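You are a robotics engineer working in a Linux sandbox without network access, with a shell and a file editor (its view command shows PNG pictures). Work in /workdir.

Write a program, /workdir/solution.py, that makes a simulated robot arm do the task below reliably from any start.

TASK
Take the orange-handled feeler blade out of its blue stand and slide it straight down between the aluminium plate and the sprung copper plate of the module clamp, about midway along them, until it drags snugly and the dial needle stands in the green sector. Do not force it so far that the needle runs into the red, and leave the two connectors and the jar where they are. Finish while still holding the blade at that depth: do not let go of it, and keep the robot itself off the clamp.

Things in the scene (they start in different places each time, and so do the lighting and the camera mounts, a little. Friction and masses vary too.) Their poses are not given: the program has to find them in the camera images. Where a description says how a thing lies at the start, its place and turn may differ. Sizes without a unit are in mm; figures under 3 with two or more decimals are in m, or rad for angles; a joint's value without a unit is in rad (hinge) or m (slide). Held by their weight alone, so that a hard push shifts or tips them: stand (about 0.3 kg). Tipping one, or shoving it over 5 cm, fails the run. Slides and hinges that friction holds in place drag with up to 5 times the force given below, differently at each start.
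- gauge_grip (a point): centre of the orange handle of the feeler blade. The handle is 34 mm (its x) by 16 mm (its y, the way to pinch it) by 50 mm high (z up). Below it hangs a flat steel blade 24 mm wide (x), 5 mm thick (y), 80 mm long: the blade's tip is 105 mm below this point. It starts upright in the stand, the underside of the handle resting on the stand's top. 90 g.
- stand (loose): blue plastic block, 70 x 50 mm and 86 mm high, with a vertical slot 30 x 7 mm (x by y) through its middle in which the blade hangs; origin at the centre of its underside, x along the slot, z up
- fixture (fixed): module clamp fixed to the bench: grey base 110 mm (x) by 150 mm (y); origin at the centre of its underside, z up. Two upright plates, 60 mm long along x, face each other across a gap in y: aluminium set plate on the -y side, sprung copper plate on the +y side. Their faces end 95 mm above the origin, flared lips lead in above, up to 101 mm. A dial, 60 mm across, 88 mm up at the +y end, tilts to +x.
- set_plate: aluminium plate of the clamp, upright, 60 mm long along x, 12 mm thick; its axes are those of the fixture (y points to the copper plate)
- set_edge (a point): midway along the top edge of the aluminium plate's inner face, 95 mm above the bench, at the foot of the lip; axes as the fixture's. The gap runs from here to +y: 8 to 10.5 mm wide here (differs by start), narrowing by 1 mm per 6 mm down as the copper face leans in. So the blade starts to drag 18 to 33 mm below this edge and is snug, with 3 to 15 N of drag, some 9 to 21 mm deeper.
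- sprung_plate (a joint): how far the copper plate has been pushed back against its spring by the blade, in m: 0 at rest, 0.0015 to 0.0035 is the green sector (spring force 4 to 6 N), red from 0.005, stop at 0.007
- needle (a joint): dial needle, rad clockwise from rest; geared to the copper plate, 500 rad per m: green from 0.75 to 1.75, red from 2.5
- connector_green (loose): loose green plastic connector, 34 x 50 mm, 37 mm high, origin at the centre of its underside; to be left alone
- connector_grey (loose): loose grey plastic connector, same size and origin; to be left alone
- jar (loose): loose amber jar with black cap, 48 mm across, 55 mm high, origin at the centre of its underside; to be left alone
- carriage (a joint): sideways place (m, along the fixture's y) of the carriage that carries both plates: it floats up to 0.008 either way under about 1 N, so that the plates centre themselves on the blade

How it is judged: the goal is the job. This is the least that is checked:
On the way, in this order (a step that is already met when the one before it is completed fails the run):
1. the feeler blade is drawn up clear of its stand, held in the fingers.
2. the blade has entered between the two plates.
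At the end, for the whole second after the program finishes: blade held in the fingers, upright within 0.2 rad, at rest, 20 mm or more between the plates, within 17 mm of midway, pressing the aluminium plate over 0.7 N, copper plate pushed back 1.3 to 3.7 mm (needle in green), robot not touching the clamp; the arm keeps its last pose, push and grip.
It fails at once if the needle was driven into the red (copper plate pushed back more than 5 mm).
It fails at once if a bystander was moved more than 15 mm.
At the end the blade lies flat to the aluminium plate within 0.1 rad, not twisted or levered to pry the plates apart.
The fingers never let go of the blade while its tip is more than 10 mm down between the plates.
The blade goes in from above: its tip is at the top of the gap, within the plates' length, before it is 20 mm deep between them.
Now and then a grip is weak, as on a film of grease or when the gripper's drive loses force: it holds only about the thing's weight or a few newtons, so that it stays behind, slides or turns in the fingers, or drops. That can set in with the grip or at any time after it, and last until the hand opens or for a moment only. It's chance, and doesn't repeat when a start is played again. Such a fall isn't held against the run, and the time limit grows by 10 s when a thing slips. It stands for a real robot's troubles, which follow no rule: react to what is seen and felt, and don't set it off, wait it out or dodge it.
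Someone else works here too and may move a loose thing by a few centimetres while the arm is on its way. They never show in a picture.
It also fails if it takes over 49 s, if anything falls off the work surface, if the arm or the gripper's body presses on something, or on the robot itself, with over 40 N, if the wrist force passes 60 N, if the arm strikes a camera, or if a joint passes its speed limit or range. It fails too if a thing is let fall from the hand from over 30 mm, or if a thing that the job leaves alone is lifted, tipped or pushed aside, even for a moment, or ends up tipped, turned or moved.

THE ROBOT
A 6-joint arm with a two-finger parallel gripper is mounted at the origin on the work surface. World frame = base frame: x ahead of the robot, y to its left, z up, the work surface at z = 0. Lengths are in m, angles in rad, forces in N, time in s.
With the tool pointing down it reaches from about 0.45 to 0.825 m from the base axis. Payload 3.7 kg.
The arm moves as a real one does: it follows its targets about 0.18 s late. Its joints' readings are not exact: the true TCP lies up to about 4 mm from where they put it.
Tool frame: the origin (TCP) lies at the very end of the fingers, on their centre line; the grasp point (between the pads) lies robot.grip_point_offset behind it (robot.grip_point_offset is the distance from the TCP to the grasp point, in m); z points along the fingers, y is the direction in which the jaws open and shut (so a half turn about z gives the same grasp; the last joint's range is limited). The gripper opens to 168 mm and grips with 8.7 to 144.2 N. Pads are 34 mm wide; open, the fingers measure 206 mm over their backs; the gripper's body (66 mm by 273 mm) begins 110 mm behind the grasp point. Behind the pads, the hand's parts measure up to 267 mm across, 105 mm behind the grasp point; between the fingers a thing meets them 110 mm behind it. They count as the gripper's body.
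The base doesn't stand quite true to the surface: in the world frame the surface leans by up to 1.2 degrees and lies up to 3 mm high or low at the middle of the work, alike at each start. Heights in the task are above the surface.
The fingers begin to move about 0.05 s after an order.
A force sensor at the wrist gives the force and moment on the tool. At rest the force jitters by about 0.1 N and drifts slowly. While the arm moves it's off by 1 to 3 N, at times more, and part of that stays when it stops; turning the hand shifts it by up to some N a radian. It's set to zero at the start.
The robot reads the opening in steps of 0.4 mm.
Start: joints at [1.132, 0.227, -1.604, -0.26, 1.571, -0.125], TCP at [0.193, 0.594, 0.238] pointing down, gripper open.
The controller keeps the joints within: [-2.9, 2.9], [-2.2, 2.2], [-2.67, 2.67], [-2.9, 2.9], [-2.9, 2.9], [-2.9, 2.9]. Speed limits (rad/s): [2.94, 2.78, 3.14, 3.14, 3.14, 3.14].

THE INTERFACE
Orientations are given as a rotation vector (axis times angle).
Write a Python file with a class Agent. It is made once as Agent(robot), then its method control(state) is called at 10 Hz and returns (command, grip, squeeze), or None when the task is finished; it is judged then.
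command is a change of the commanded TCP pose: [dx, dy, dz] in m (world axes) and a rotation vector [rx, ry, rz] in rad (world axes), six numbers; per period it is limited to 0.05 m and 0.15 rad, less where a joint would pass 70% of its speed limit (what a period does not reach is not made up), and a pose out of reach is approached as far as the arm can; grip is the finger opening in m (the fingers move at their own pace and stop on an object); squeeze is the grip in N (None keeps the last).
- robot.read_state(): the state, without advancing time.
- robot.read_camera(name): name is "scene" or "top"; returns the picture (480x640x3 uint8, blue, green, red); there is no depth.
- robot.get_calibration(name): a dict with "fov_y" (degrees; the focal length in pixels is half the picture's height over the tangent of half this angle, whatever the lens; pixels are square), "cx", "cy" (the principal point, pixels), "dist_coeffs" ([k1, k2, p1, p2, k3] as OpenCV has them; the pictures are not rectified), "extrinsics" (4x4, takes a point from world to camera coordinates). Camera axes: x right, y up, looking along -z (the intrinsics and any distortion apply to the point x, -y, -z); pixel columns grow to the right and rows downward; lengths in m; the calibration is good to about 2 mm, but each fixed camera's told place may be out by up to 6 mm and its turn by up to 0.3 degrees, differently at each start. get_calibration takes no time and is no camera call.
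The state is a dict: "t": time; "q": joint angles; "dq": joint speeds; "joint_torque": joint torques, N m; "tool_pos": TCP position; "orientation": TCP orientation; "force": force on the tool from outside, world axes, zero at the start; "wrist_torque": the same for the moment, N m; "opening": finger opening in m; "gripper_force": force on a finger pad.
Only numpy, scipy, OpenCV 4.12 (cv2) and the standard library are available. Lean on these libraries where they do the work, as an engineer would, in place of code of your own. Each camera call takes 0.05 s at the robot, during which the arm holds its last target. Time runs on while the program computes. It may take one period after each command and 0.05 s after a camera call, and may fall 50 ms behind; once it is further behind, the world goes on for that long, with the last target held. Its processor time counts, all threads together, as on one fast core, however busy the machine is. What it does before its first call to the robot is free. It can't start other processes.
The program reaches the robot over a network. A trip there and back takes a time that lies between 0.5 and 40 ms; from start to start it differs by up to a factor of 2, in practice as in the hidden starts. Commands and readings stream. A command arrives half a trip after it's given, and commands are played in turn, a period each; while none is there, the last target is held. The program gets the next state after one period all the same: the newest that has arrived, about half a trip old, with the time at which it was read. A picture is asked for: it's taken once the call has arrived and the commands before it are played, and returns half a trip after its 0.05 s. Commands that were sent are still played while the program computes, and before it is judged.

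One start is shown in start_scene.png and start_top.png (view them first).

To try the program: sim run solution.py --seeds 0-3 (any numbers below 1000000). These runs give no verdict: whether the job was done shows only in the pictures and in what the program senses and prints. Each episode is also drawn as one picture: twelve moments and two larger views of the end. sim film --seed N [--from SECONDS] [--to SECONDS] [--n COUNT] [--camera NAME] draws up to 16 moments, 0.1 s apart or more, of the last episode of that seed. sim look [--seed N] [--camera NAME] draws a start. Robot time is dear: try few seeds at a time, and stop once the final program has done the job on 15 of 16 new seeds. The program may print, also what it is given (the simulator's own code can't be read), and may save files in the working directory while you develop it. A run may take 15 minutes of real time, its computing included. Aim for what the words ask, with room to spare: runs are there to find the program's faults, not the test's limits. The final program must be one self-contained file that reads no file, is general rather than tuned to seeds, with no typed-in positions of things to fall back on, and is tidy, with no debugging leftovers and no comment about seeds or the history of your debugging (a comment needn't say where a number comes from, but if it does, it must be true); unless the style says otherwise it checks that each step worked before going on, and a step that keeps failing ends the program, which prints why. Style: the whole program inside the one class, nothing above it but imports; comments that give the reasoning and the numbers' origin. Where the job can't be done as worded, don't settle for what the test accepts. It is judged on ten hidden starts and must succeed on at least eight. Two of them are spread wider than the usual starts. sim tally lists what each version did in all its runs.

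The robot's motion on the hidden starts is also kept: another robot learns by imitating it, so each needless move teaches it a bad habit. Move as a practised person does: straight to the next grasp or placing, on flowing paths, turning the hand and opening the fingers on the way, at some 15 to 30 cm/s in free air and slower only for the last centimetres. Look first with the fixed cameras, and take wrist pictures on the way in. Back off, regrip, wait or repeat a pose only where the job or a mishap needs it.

View /workdir/start_scene.png

View /workdir/start_top.png

```bash
cd /workdir; ls -la; sim --help; sim run --help; sim look --help; nproc; python3 -c "import matplotlib"
```

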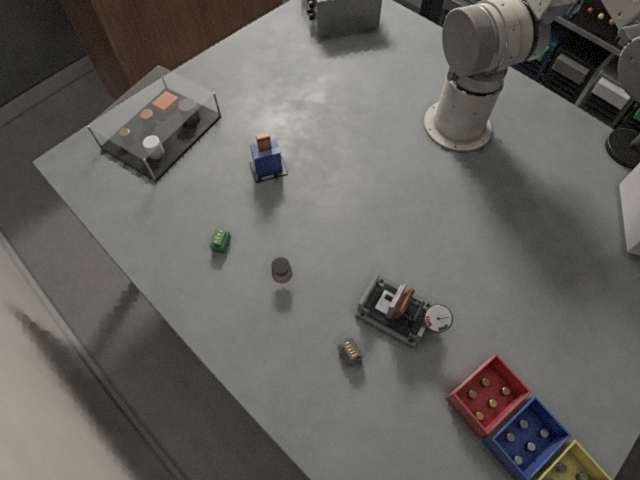

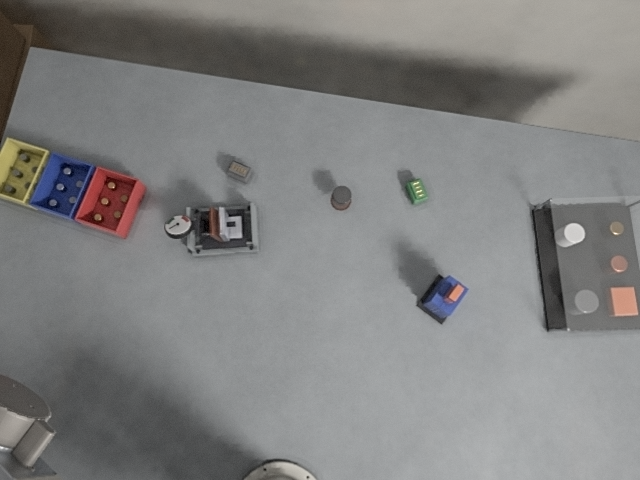

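```text
total 772
drwxr-xr-x  3 agent agent   4096 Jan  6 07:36 .
drwxr-xr-x 23 root  root    4096 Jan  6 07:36 ..
drwxr-xr-x  2 agent agent   4096 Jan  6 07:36 pics
-rw-r--r--  1 agent agent 409603 Jan  1  1970 start_scene.png
-rw-r--r--  1 agent agent 362047 Jan  1  1970 start_top.png
usage: sim [-h] {run,look,film,tally} ...

positional arguments:
  {run,look,film,tally}

options:
  -h, --help            show this help message and exit
usage: sim run [-h] [--seeds SEEDS] [--film] program

positional arguments:
  program

options:
  -h, --help     show this help message and exit
  --seeds SEEDS
  --film
usage: sim look [-h] [--seed SEED] [--camera CAMERA]

options:
  -h, --help       show this help message and exit
  --seed SEED
  --camera CAMERA
4
Traceback (most recent call last):
  File "<string>", line 1, in <module>
    import matplotlib
ModuleNotFoundError: No module named 'matplotlib'
```

```bash
cd /workdir; mkdir -p data; cat > cap.py <<'E'
import numpy as np, cv2, pickle, os, time
class Agent:
    def __init__(s, robot):
        s.r=robot
        d={}
        for n in ("scene","top"):
            d[n]=[robot.read_camera(n) for _ in range(3)]
            d[n+"_cal"]=robot.get_calibration(n)
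        d["state"]=robot.read_state()
        k=len(os.listdir("/workdir/data"))
        pickle.dump(d,open(f"/workdir/data/{k:03d}_{os.getpid()}.pkl","wb"))
        print(d["scene_cal"],d["top_cal"],d["state"],robot.grip_point_offset,[a for a in dir(robot) if a[0]!='_'])
    def control(s,st): return None
E
sim run cap.py --seeds 0-1; ls data pics; sim look --seed 2; sim film --help; sim tally
```

```text
seed 0: ran (1.62 s)
  peaks (forces smoothed over 0.04 s; joint_speed as a share of its limit): {'wrist_N': 0.06, 'joint_speed': 0.0}
  printed:
    {'fov_y': 57.07829218115225, 'cx': 326.0631099970611, 'cy': 240.26124729198247, 'dist_coeffs': array([-0.09037646,  0.        ,  0.        ,  0.        ,  0.        ]), 'extrinsics': array([[-0.69976246,  0.71435686,  0.00517349,  0.38315929],
           [-0.62022919, -0.61111939,  0.49178129,  0.32851264],
           [ 0.35446897,  0.34092134,  0.87070339, -1.29494851],
           [ 0.        ,  0.        ,  0.        ,  1.        ]])} {'fov_y': 48.315181395337135, 'cx': 306.9342826644107, 'cy': 238.59503752826055, 'dist_coeffs': array([0.01288484, 0.        , 0.        , 0.        , 0.        ]), 'extrinsics': array([[-0.02412107, -0.99969377,  0.00552708,  0.02102342],
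           [ 0.9750667 , -0.02230617,  0.22078807, -0.59252704],
           [-0.22059717,  0.01071491,  0.97530615, -1.1012758 ],
           [ 0.        ,  0.        ,  0.        ,  1.        ]])} {'t': 0.3167, 'q': array([ 1.13190578,  0.22722919, -1.60495843, -0.2595332 ,  1.57080024,
           -0.1251016 ]), 'dq': array([ 5.66128068e-04, -1.17096767e-03, -9.28449825e-05,  3.86075631e-04,
           -2.22847437e-04, -8.56140464e-05]), 'joint_torque': array([-1.74142639e-01, -4.45520278e+01,  3.37132827e+01, -8.81525229e+00,
           -3.61841629e-02, -2.19188729e-02]), 'tool_pos': array([0.19269445, 0.5940498 , 0.23758246]), 'orientation': array([ 2.54053674,  1.8465268 , -0.00255886]), 'force': array([-0.0395489 , -0.07212672, -0.01531317]), 'wrist_torque': array([-0.0010962 , -0.0068645 , -0.00245557]), 'gripper_force': 0.0, 'opening': 0.167926} 0.0115 ['IKError', 'get_calibration', 'grip_point_offset', 'read_camera', 'read_state']
seed 1: ran (1.62 s)
  peaks (forces smoothed over 0.04 s; joint_speed as a share of its limit): {'wrist_N': 0.06, 'joint_speed': 0.0}
  printed:
    {'fov_y': 57.07829218115225, 'cx': 326.0631099970611, 'cy': 240.26124729198247, 'dist_coeffs': array([-0.09037646,  0.        ,  0.        ,  0.        ,  0.        ]), 'extrinsics': array([[-0.66136285,  0.75006338,  0.00202715,  0.35537393],
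           [-0.65350392, -0.57754456,  0.48925955,  0.35741172],
           [ 0.36814644,  0.32225334,  0.87213587, -1.26281237],
           [ 0.        ,  0.        ,  0.        ,  1.        ]])} {'fov_y': 48.315181395337135, 'cx': 306.9342826644107, 'cy': 238.59503752826055, 'dist_coeffs': array([0.01288484, 0.        , 0.        , 0.        , 0.        ]), 'extrinsics': array([[-0.03854416, -0.99925479, -0.00205383,  0.04508437],
           [ 0.9728705 , -0.03799549,  0.22820897, -0.58789018],
           [-0.22811694,  0.00679801,  0.97361001, -1.12118277],
           [ 0.        ,  0.        ,  0.        ,  1.        ]])} {'t': 0.3167, 'q': array([ 1.13189713,  0.22722423, -1.60496016, -0.25953193,  1.57080392,
           -0.12509824]), 'dq': array([-1.01100452e-03, -6.26871430e-04, -1.56479878e-04,  1.16226084e-03,
            4.11075407e-05,  5.05463763e-04]), 'joint_torque': array([-1.59932515e-01, -4.44871168e+01,  3.37477044e+01, -8.83550577e+00,
           -2.66996677e-02,  1.25640048e-02]), 'tool_pos': array([0.19269824, 0.59404797, 0.2375843 ]), 'orientation': array([ 2.54055121,  1.84651399, -0.00255895]), 'force': array([-0.00704016,  0.02931633,  0.02549064]), 'wrist_torque': array([-0.00418714, -0.00307891,  0.01098718]), 'gripper_force': 0.0, 'opening': 0.167926} 0.0115 ['IKError', 'get_calibration', 'grip_point_offset', 'read_camera', 'read_state']
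2 run
data:
000_861.pkl
001_862.pkl

pics:
picture: /workdir/pics/look_1.png
usage: sim film [-h] [--seed SEED] [--from START] [--to STOP] [--n N]
                [--camera CAMERA]

options:
  -h, --help       show this help message and exit
  --seed SEED
  --from START
  --to STOP
  --n N
  --camera CAMERA
version 1, cap.py: 2 runs, on seeds 0-1; peak wrist force 0 N, highest fall 0 mm, largest shift of a thing to be left alone 0 mm
The program as it stands hasn't run.
```

```bash
cd /workdir; sed -i '/print(/d' cap.py; sim run cap.py --seeds 2-15 | grep -c ran; ls data; cat > crop.py <<'E'
import pickle,glob,cv2,numpy as np
fs=sorted(glob.glob('data/*.pkl'))
for n in ('top','scene'):
    ims=[pickle.load(open(f,'rb'))[n][0] for f in fs]
    cv2.imwrite(f'pics/all_{n}.png',np.vstack([np.hstack([cv2.resize(i,(480,360),interpolation=cv2.INTER_AREA) for i in ims[r*4:r*4+4]]) for r in range(4)]))
E
python3 crop.py
```

View /workdir/pics/all_top.png

View /workdir/pics/all_scene.png

```text
14
000_861.pkl
001_862.pkl
002_1499.pkl
003_1503.pkl
004_1504.pkl
005_1501.pkl
006_2460.pkl
007_2582.pkl
008_2585.pkl
009_2588.pkl
010_3695.pkl
011_3702.pkl
012_3708.pkl
013_3705.pkl
014_4705.pkl
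015_4822.pkl
```

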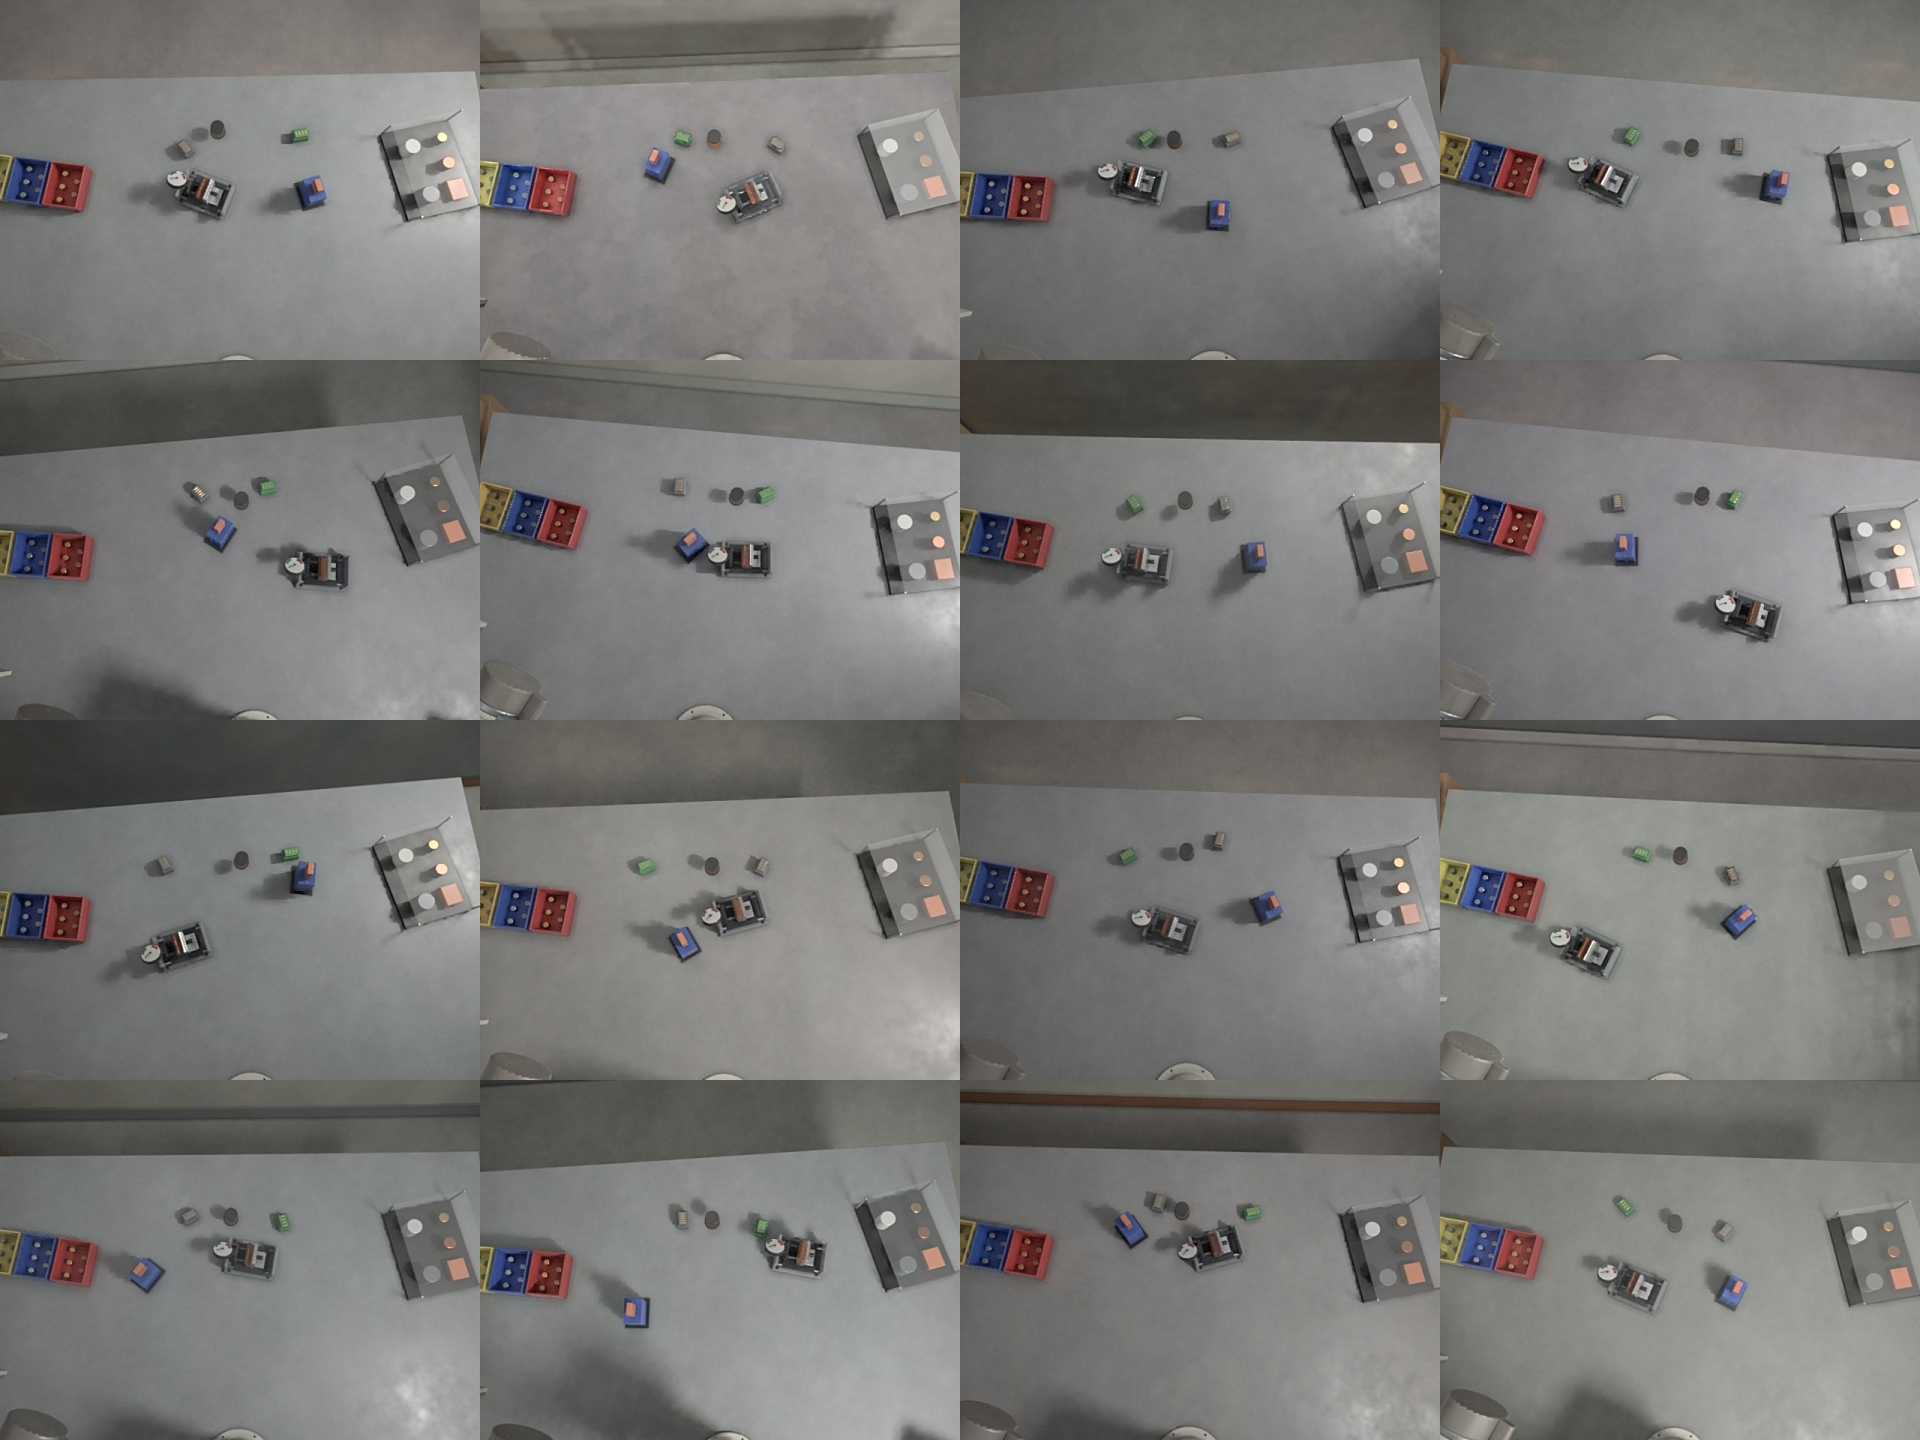

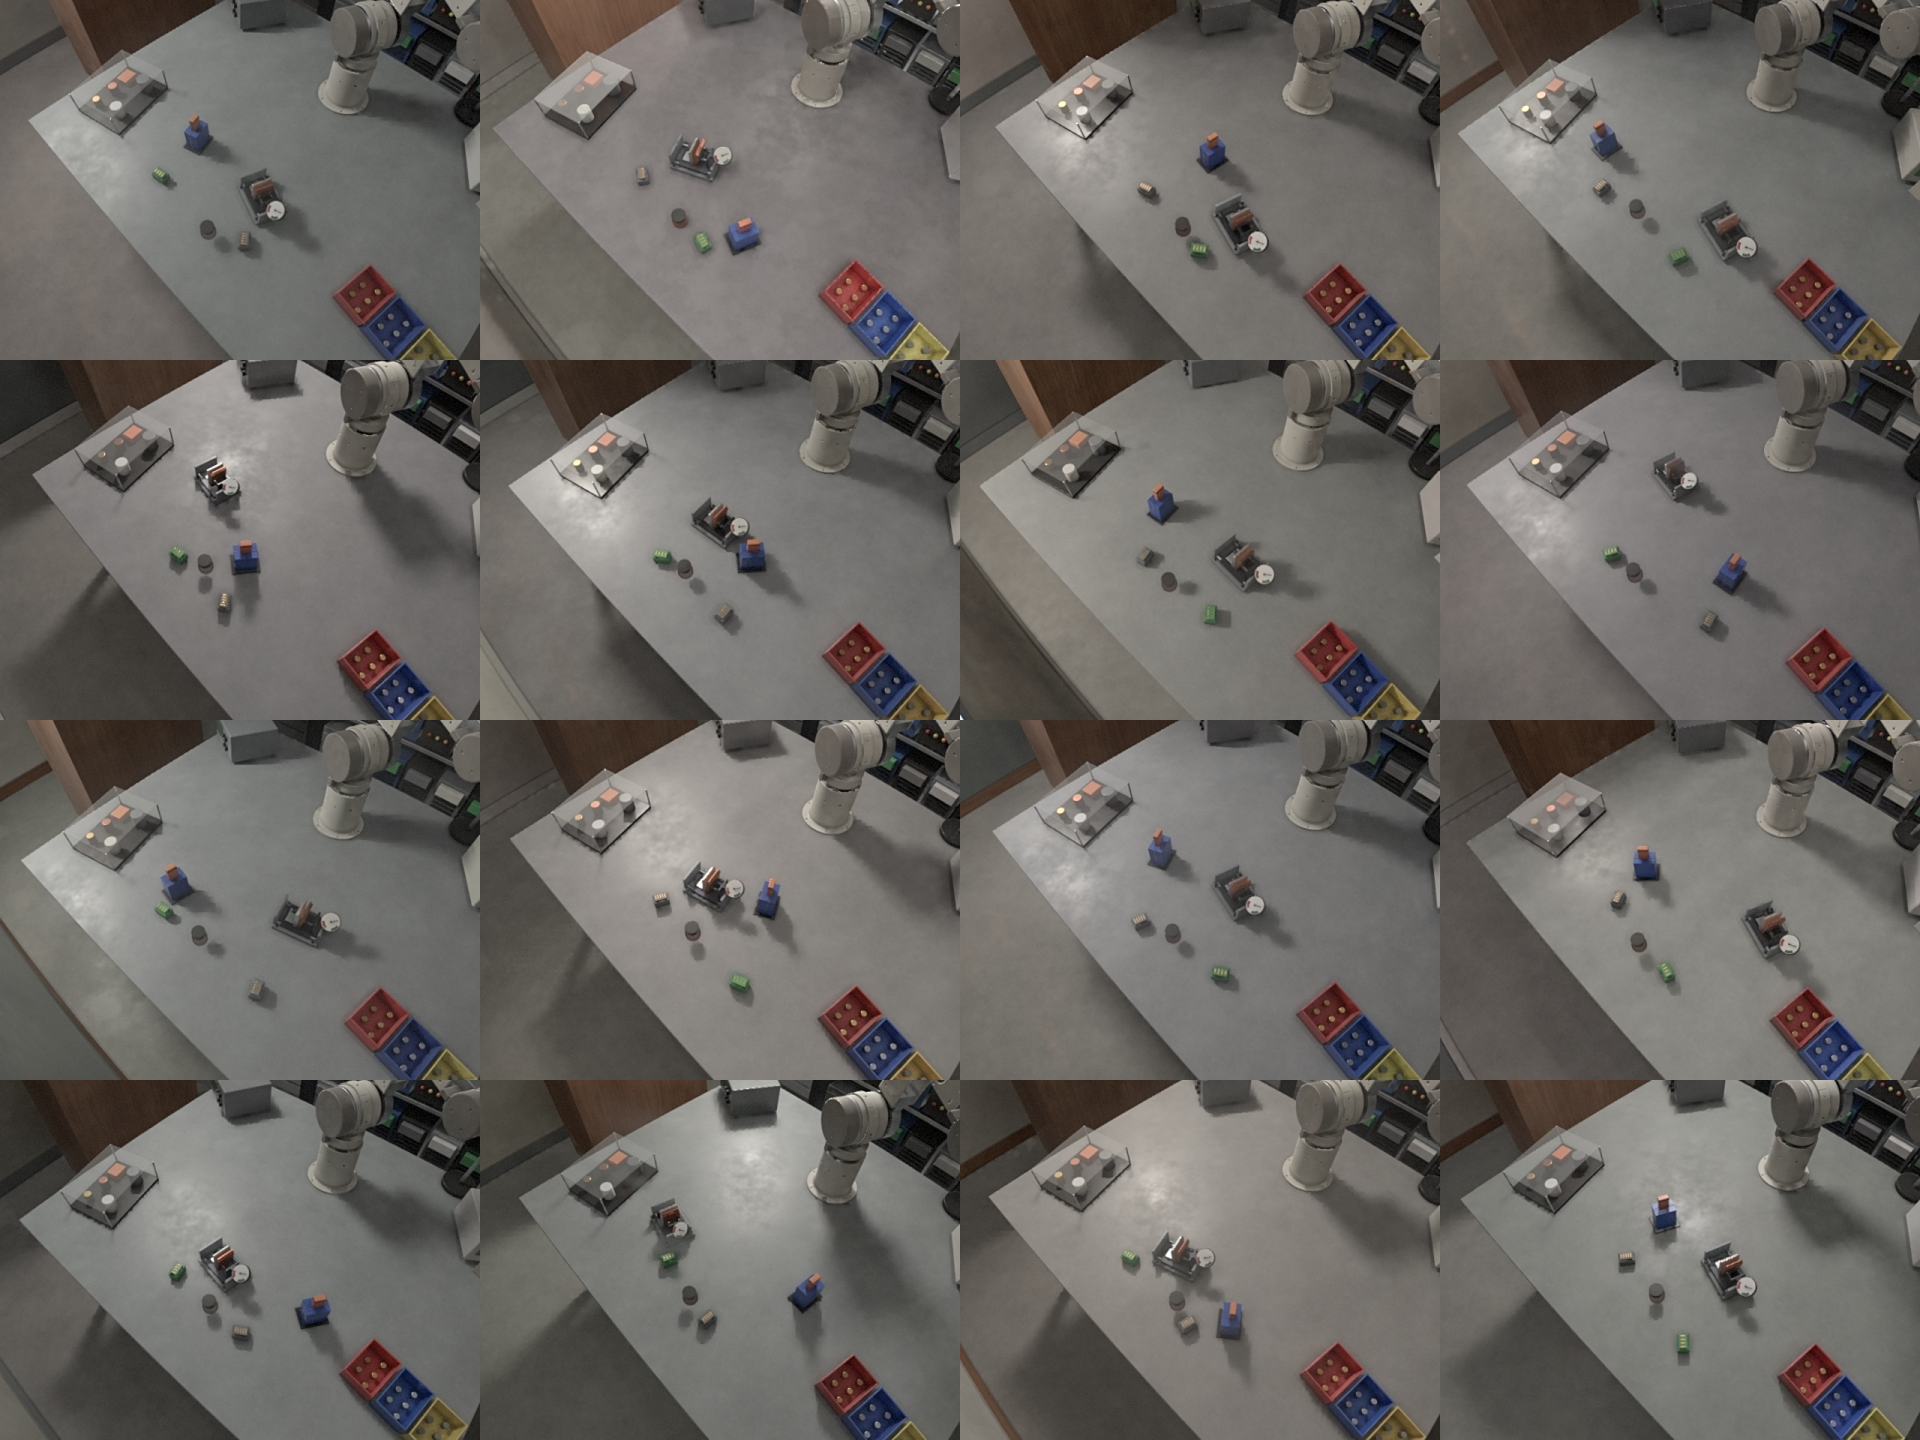

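```bash
cd /workdir; cat > crop.py <<'E'
import pickle,glob,cv2,numpy as np
fs=sorted(glob.glob('data/*.pkl'))
D=[pickle.load(open(f,'rb')) for f in fs]
top=[(203,192),(272,195),(175,182),(163,182),(320,208),(260,198),(180,203),(308,255),(178,228),(258,190),(208,208),(148,228),(287,177),(318,173),(252,168),(195,205)]
sc=[(262,197),(220,158),(278,225),(287,230),(218,120),(240,162),(283,202),(235,115),(305,200),(232,167),(278,172),(330,208),(224,185),(190,142),(222,176),(288,190)]
for n,P in (('top',top),('scene',sc)):
    o=[]
    for d,p in list(zip(D,P))[:12]:
        im=np.mean(d[n],0).astype(np.uint8); x,y=int(p[0]*4/3),int(p[1]*4/3)
        o.append(cv2.resize((255*(im[y-48:y+48,x-56:x+56]/255.)**.75).astype(np.uint8),None,fx=4.5,fy=4.5,interpolation=cv2.INTER_CUBIC))
    cv2.imwrite(f'pics/z_{n}.png',np.vstack([np.hstack(o[r*4:r*4+4]) for r in range(3)]))
print(np.std(np.array(D[0]['top'],float),0).mean())
E
python3 crop.py
```

View /workdir/pics/z_top.png

View /workdir/pics/z_scene.png

```text
1.1971911135247941
```

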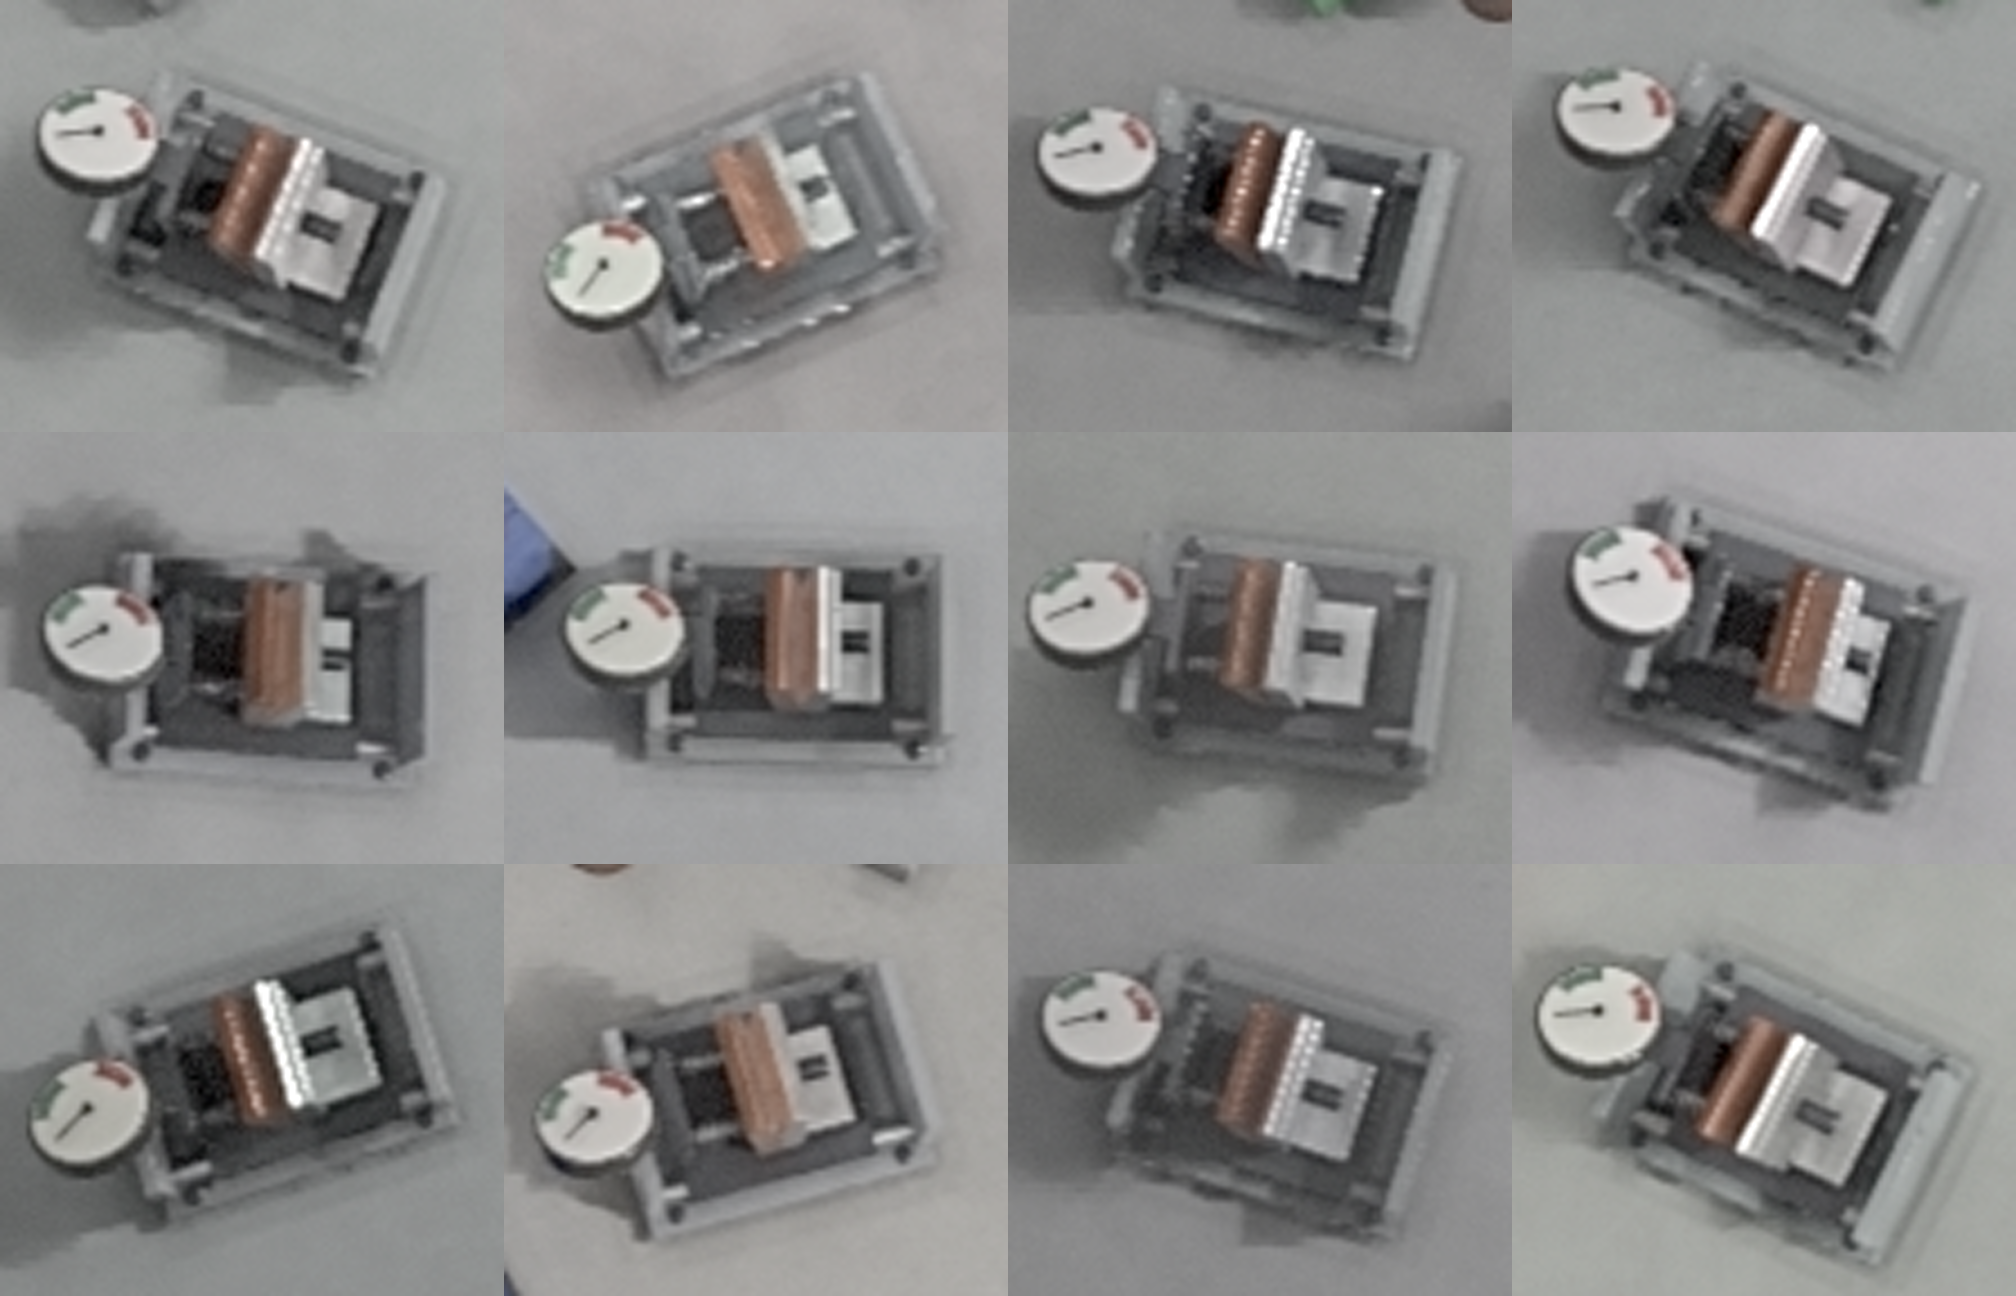

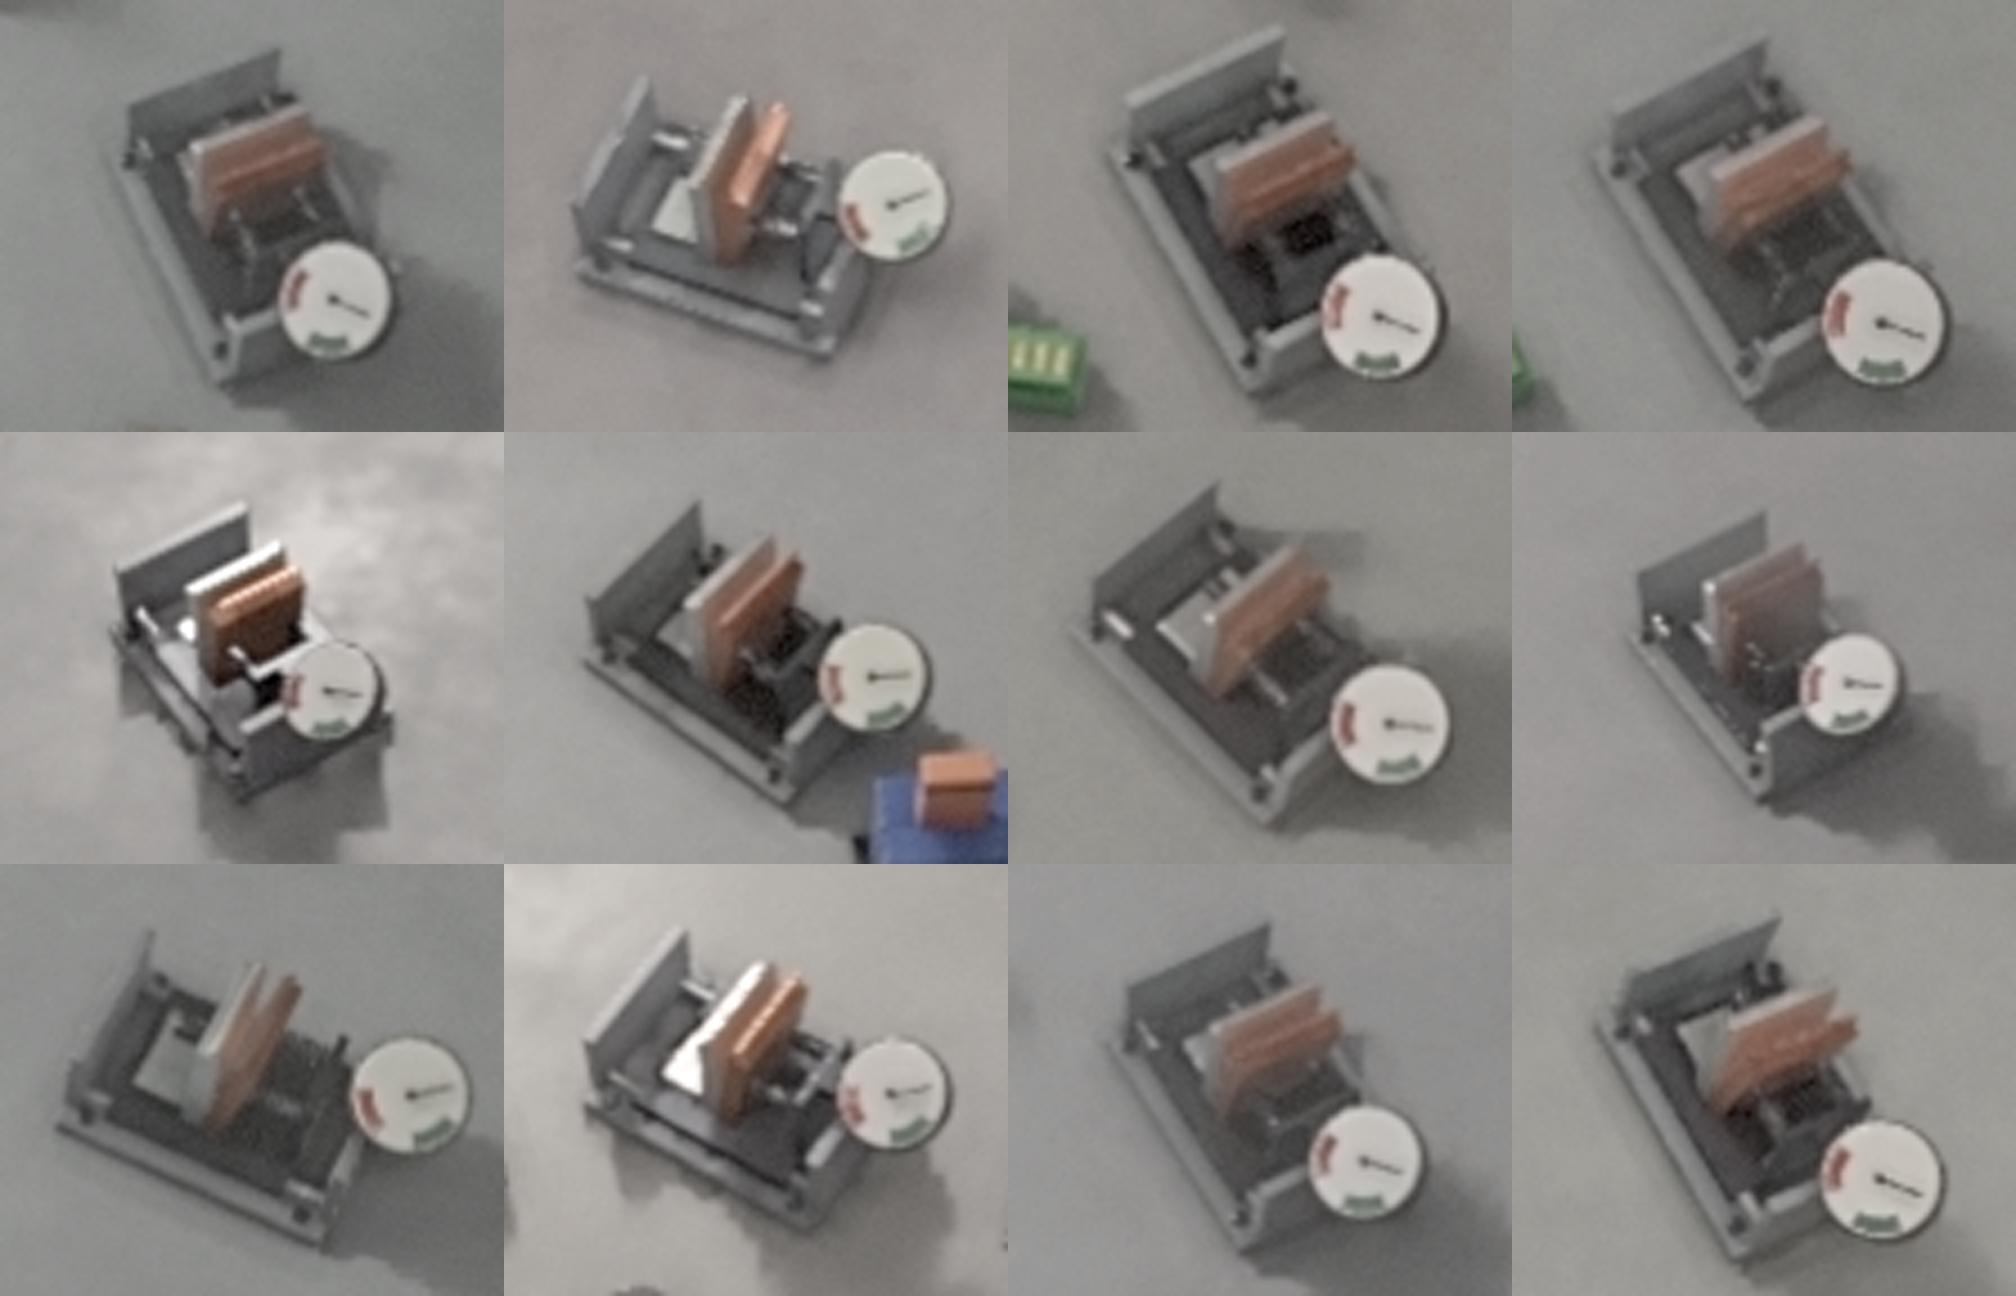

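```bash
cd /workdir; cat > crop2.py <<'E'
import pickle,glob,cv2,numpy as np
fs=sorted(glob.glob('data/*.pkl'))
D=[pickle.load(open(f,'rb')) for f in fs]
top=[(312,192),(178,163),(258,213),(336,185),(220,172),(210,183),(294,196),(186,188)]
sc=[(197,133),(263,235),(252,152),(165,139),(245,196),(271,195),(201,142),(291,212)]
R=[]
for n,P in (('top',top),('scene',sc)):
    o=[]
    for d,p in list(zip(D,P)):
        im=np.mean(d[n],0).astype(np.uint8); x,y=int(p[0]*4/3),int(p[1]*4/3)
        o.append(cv2.resize((255*(im[y-32:y+32,x-36:x+36]/255.)**.75).astype(np.uint8),None,fx=6,fy=6,interpolation=cv2.INTER_CUBIC))
    R+=[np.hstack(o[r*4:r*4+4]) for r in range(2)]
cv2.imwrite(f'pics/z_stand.png',np.vstack(R))
for d in D:
  print([np.linalg.inv(d[n+'_cal']['extrinsics'])[:3,3].round(3) for n in('top','scene')])
E
python3 crop2.py
```

View /workdir/pics/z_stand.png

```text
[array([0.335, 0.02 , 1.205]), array([0.931, 0.369, 0.964])]
[array([0.318, 0.03 , 1.226]), array([0.934, 0.347, 0.926])]
[array([0.329, 0.047, 1.231]), array([0.95 , 0.375, 0.95 ])]
[array([0.319, 0.017, 1.229]), array([0.947, 0.384, 0.95 ])]
[array([0.328, 0.042, 1.217]), array([0.937, 0.356, 0.95 ])]
[array([0.342, 0.031, 1.232]), array([0.949, 0.359, 0.951])]
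[array([0.355, 0.016, 1.219]), array([0.933, 0.363, 0.957])]
[array([0.315, 0.021, 1.21 ]), array([0.925, 0.351, 0.925])]
[array([0.35 , 0.039, 1.222]), array([0.964, 0.367, 0.924])]
[array([0.328, 0.03 , 1.23 ]), array([0.938, 0.375, 0.937])]
[array([0.355, 0.021, 1.236]), array([0.934, 0.373, 0.948])]
[array([0.325, 0.022, 1.236]), array([0.926, 0.385, 0.949])]
[array([0.352, 0.028, 1.232]), array([0.955, 0.37 , 0.953])]
[array([0.337, 0.037, 1.219]), array([0.937, 0.374, 0.96 ])]
[array([0.349, 0.03 , 1.223]), array([0.95 , 0.358, 0.943])]
[array([0.325, 0.034, 1.231]), array([0.933, 0.344, 0.936])]
```

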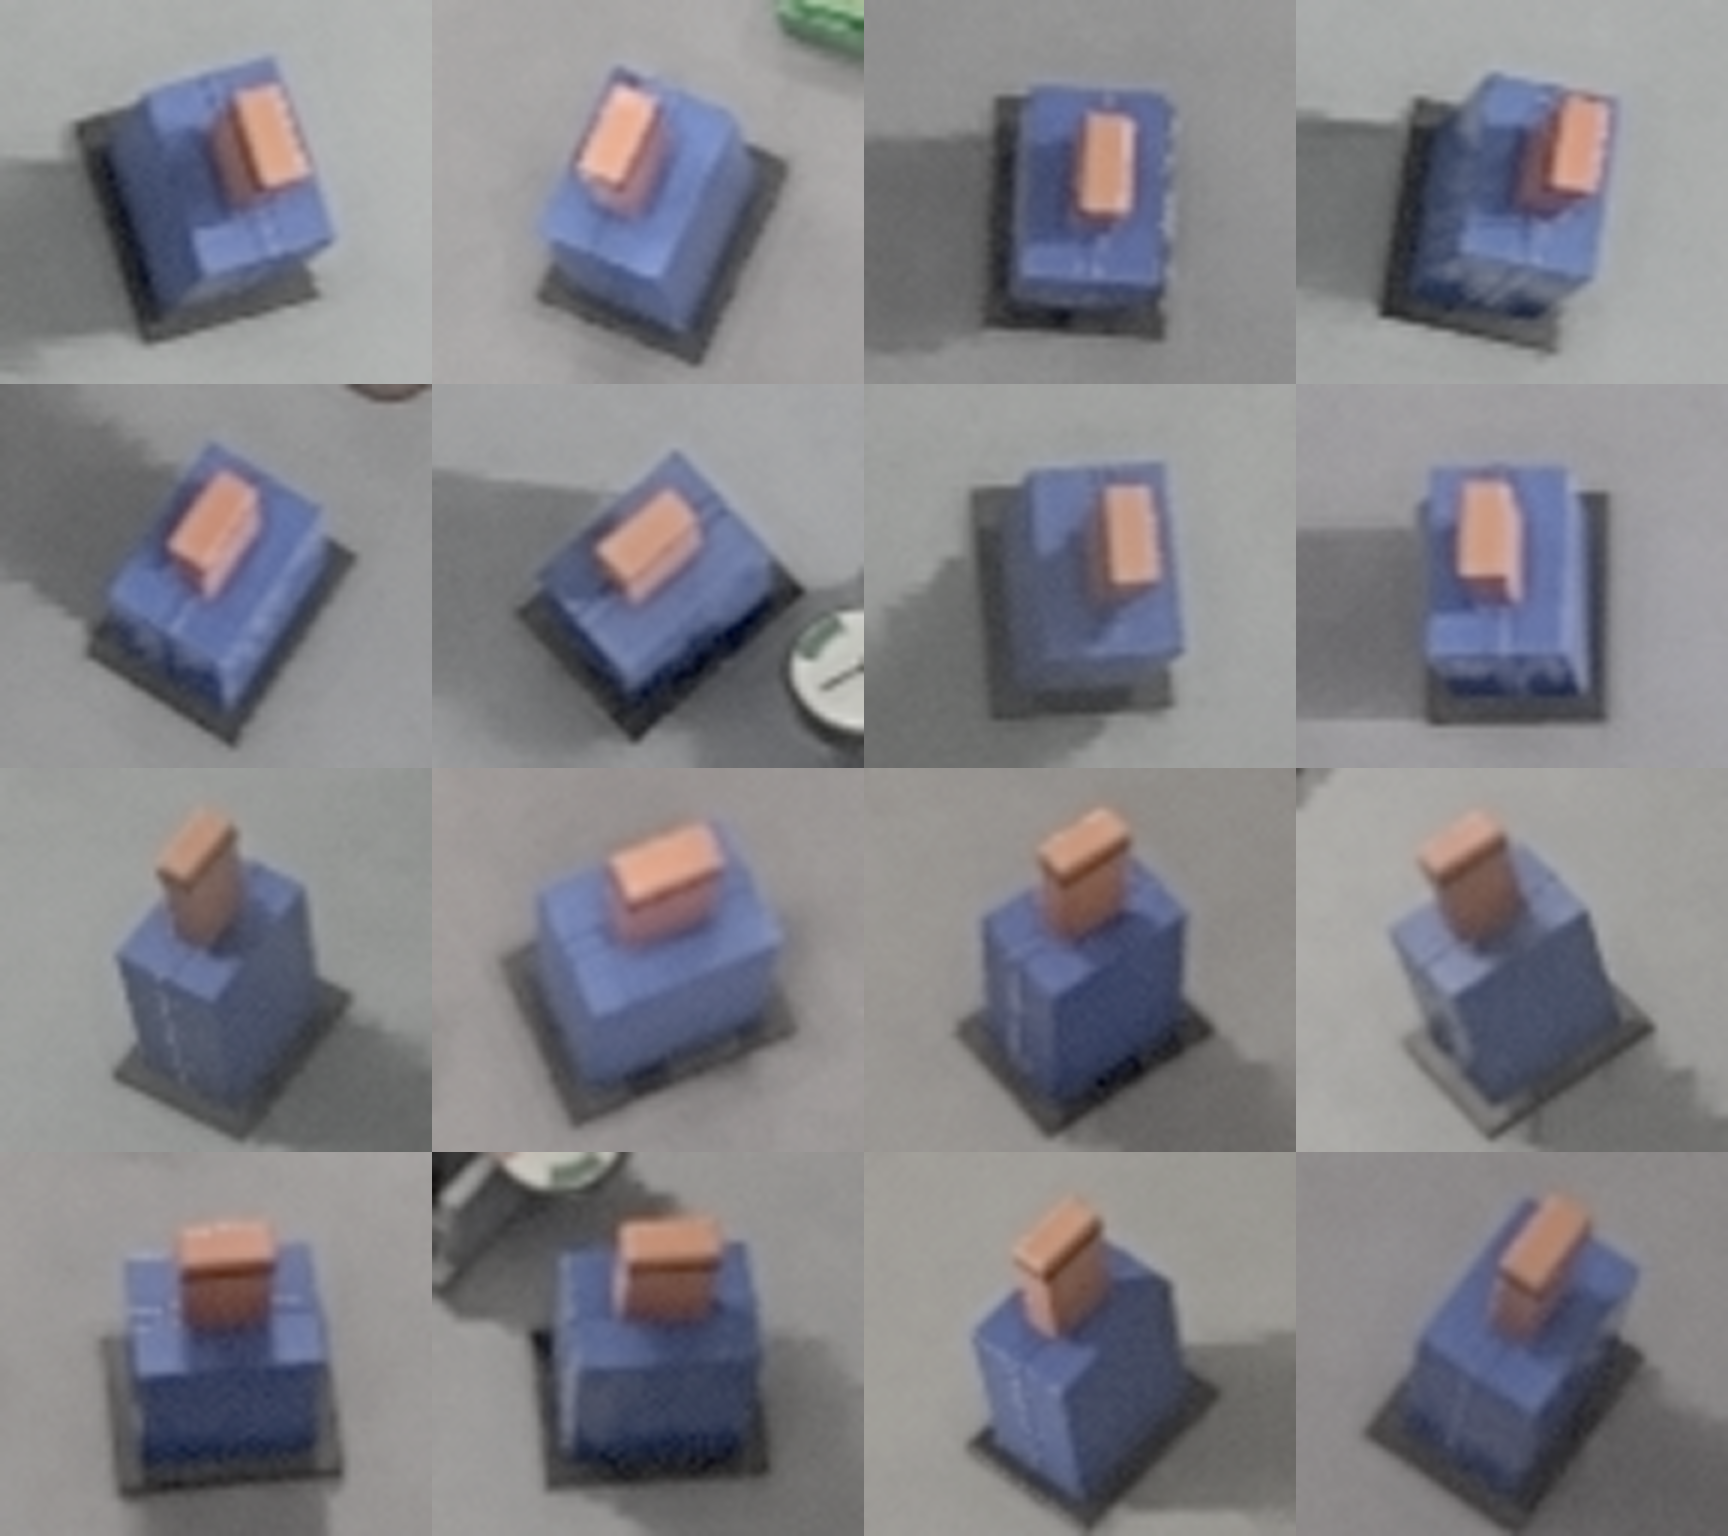

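```bash
cd /workdir; cat > dev.py <<'E'
import pickle,glob,cv2,numpy as np
from scipy.optimize import least_squares
from scipy.spatial.transform import Rotation as Rot
np.set_printoptions(precision=4,suppress=True,linewidth=170)
def load(): return [pickle.load(open(f,'rb')) for f in sorted(glob.glob('data/*.pkl'))]
class Cam:
    def __init__(s,c):
        s.f=240/np.tan(np.radians(c['fov_y'])/2); s.c=np.array([c['cx'],c['cy']]); s.k=c['dist_coeffs']
        E=np.diag([1,-1,-1,1])@c['extrinsics']; s.R=E[:3,:3]; s.t=E[:3,3]; s.o=-s.R.T@s.t
        s.K=np.array([[s.f,0,s.c[0]],[0,s.f,s.c[1]],[0,0,1]])
    def proj(s,P):
        q=np.asarray(P)@s.R.T+s.t; u=q[...,:2]/q[...,2:]; r=(u**2).sum(-1,keepdims=True)
        return u*(1+s.k[0]*r)*s.f+s.c
    def ray(s,uv):
        u=cv2.undistortPoints(np.array(uv,float).reshape(1,1,2),s.K,s.k).ravel(); d=s.R.T@np.r_[u,1]; return d/np.linalg.norm(d)
    def back(s,uv,z):
        d=s.ray(uv); return s.o+d*(z-s.o[2])/d[2]
def tri(cs,uvs):
    A=0;b=0
    for c,u in zip(cs,uvs):
        d=c.ray(u);M=np.eye(3)-np.outer(d,d);A=A+M;b=b+M@c.o
    p=np.linalg.solve(A,b);d0,d1=cs[0].ray(uvs[0]),cs[1].ray(uvs[1]);n=np.cross(d0,d1);n/=np.linalg.norm(n)
    return p,n@(cs[0].o-cs[1].o)
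def Rz(a): return np.array([[np.cos(a),-np.sin(a),0],[np.sin(a),np.cos(a),0],[0,0,1]])
def samp(im,uv): 
    uv=uv.astype(np.float32); return cv2.remap(im,uv[...,0],uv[...,1],cv2.INTER_CUBIC)
top=[(203,192),(272,195),(175,182),(163,182),(320,208),(260,198),(180,203),(308,255),(178,228),(258,190),(208,208),(148,228),(287,177),(318,173),(252,168),(195,205)]
sc=[(262,197),(220,158),(278,225),(287,230),(218,120),(240,162),(283,202),(235,115),(305,200),(232,167),(278,172),(330,208),(224,185),(190,142),(222,176),(288,190)]
E
cat > g1.py <<'E'
from dev import *
D=load(); out=[]
for i,d in enumerate(D):
    cs=[Cam(d[n+'_cal']) for n in('top','scene')]; F=[]
    for n,P in (('top',top),('scene',sc)):
        im=np.mean(d[n],0).astype(np.float32); x,y=int(P[i][0]*4/3)-56,int(P[i][1]*4/3)-48
        r=im[y:y+96,x:x+112]; g=r.mean(2)
        best=None
        for rad in (11,12,13,14):
            yy,xx=np.mgrid[-16:17,-16:17]; rr=np.hypot(xx,yy); T=np.clip(rad-rr+.5,0,1)-.6*np.exp(-rr**2/4); T=T.astype(np.float32)
            m=cv2.matchTemplate(g,T,cv2.TM_CCOEFF_NORMED); _,v,_,l=cv2.minMaxLoc(m)
            if best is None or v>best[0]: best=(v,np.array(l)+16.)
        c=best[1]; yy,xx=np.mgrid[:96,:112]; rr=np.hypot(xx-c[0],yy-c[1])
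        def cen(w): return np.array([(w*xx).sum(),(w*yy).sum()])/w.sum()
        w=np.median(r[rr<8],0); rn=r/w; b,gg,re=rn[...,0],rn[...,1],rn[...,2]
        hub=cen(np.clip(.6-cv2.GaussianBlur(rn.mean(2),(0,0),.6),0,1)*(rr<3.5))
        red=cen(np.clip(re-gg-.08,0,1)*(rr<14)); gr=cen(np.clip(gg-re-.04,0,1)*(rr<14))
        cop=cen(np.clip((re-b)/(re+b+.1)-.1,0,.1)*(rr>16)*(np.hypot(xx-56,yy-48)<30))
        F.append(np.array([hub,red,gr,cop])+[x,y])
    T=[tri(cs,[F[0][k],F[1][k]]) for k in range(4)]
    P=np.array([t[0] for t in T]); v=P[0]-P[3]; yaw=np.arctan2(v[1],v[0])-np.pi/2
    print(i,P[0],'miss %.4f yaw %.3f'%(T[0][1],yaw),((P[1:]-P[0])@Rz(yaw)*1000).round(1).ravel())
    out.append((P,yaw,F))
pickle.dump(out,open('g1.pk','wb'))
P=np.array([o[0][0] for o in out]);A=np.c_[P[:,0]-.6,P[:,1],np.ones(16)];s=np.linalg.lstsq(A,P[:,2],rcond=None)[0];print(s,np.std(A@s-P[:,2]))
E
python3 g1.py
```

```text
0 [ 0.5517  0.096  -0.0285] miss -0.0746 yaw 1.036 [ 11.8  -7.5  25.4   nan   nan   nan  -0.  -12.4 137.6]
1 [ 0.5155 -0.0232  0.0839] miss 0.0088 yaw 0.347 [ 12.3 -16.2  -7.5   9.7  16.4  -7.7  -0.  -82.9 -19.3]
2 [0.6386 0.2515 0.095 ] miss -0.0074 yaw -0.326 [ 12.5 -15.6  -6.7  10.4  16.8  -7.2  -0.  -77.4  -3.5]
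3 [0.6118 0.3031 0.0864] miss -0.0026 yaw -0.331 [ 12.2 -16.1  -7.9  10.9  16.5  -6.8  -0.  -79.    1.1]
4 [ 0.4878 -0.164   0.0908] miss 0.0038 yaw -0.173 [ 13.  -16.6 -10.1  10.3  16.2  -7.3  -0.  -82.6 -16.6]
5 [0.5261 0.0117 0.0857] miss -0.0035 yaw 0.076 [ 12.4 -16.4  -7.2  11.   16.4  -6.7  -0.  -81.2 -16.8]
6 [0.5415 0.2318 0.0803] miss 0.0018 yaw -0.085 [ 12.2 -15.7 -10.   11.1  17.6  -8.1  -0.  -79.3  -5.5]
7 [nan nan nan] miss nan yaw nan [nan nan nan nan nan nan nan nan nan]
8 [0.4563 0.2403 0.0814] miss 0.0011 yaw 0.232 [ 12.5 -16.8  -6.9  11.   16.2  -6.2  -0.  -78.3 -16.8]
9 [0.5453 0.0199 0.0966] miss -0.0065 yaw 0.228 [ 12.4 -16.2  -7.9  10.3  15.5  -4.7  -0.  -81.3 -14.6]
10 [0.5109 0.1476 0.0819] miss -0.0042 yaw -0.285 [ 11.4 -17.2  -7.1  10.3  16.7  -6.1   0.  -79.5   1.6]
11 [0.4561 0.3386 0.0852] miss 0.0041 yaw -0.352 [ 11.7 -16.7  -8.1  11.3  16.1  -7.7   0.  -78.5  -7.9]
12 [ 0.5848 -0.0322 -0.0047] miss -0.0807 yaw nan [nan nan 8.4 nan nan nan nan nan nan]
13 [ 0.6134 -0.1793  0.0878] miss 0.0022 yaw -0.265 [ 12.6 -17.   -8.9  10.1  16.4  -6.9   0.  -81.4 -12.8]
14 [nan nan nan] miss nan yaw nan [nan nan nan nan nan nan nan nan nan]
15 [0.5286 0.2136 0.0892] miss 0.0018 yaw -0.358 [ 12.5 -15.5  -9.4  10.7  16.7  -7.3   0.  -78.7  -5.4]
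 ** On entry to DLASCL parameter number  4 had an illegal value
 ** On entry to DLASCL parameter number  4 had an illegal value
/workdir/g1.py:14: RuntimeWarning: invalid value encountered in divide
  def cen(w): return np.array([(w*xx).sum(),(w*yy).sum()])/w.sum()
Traceback (most recent call last):
  File "/workdir/g1.py", line 25, in <module>
    P=np.array([o[0][0] for o in out]);A=np.c_[P[:,0]-.6,P[:,1],np.ones(16)];s=np.linalg.lstsq(A,P[:,2],rcond=None)[0];print(s,np.std(A@s-P[:,2]))
                                                                               ~~~~~~~~~~~~~~~^^^^^^^^^^^^^^^^^^^^^
numpy.linalg.LinAlgError: SVD did not converge in Linear Least Squares
```

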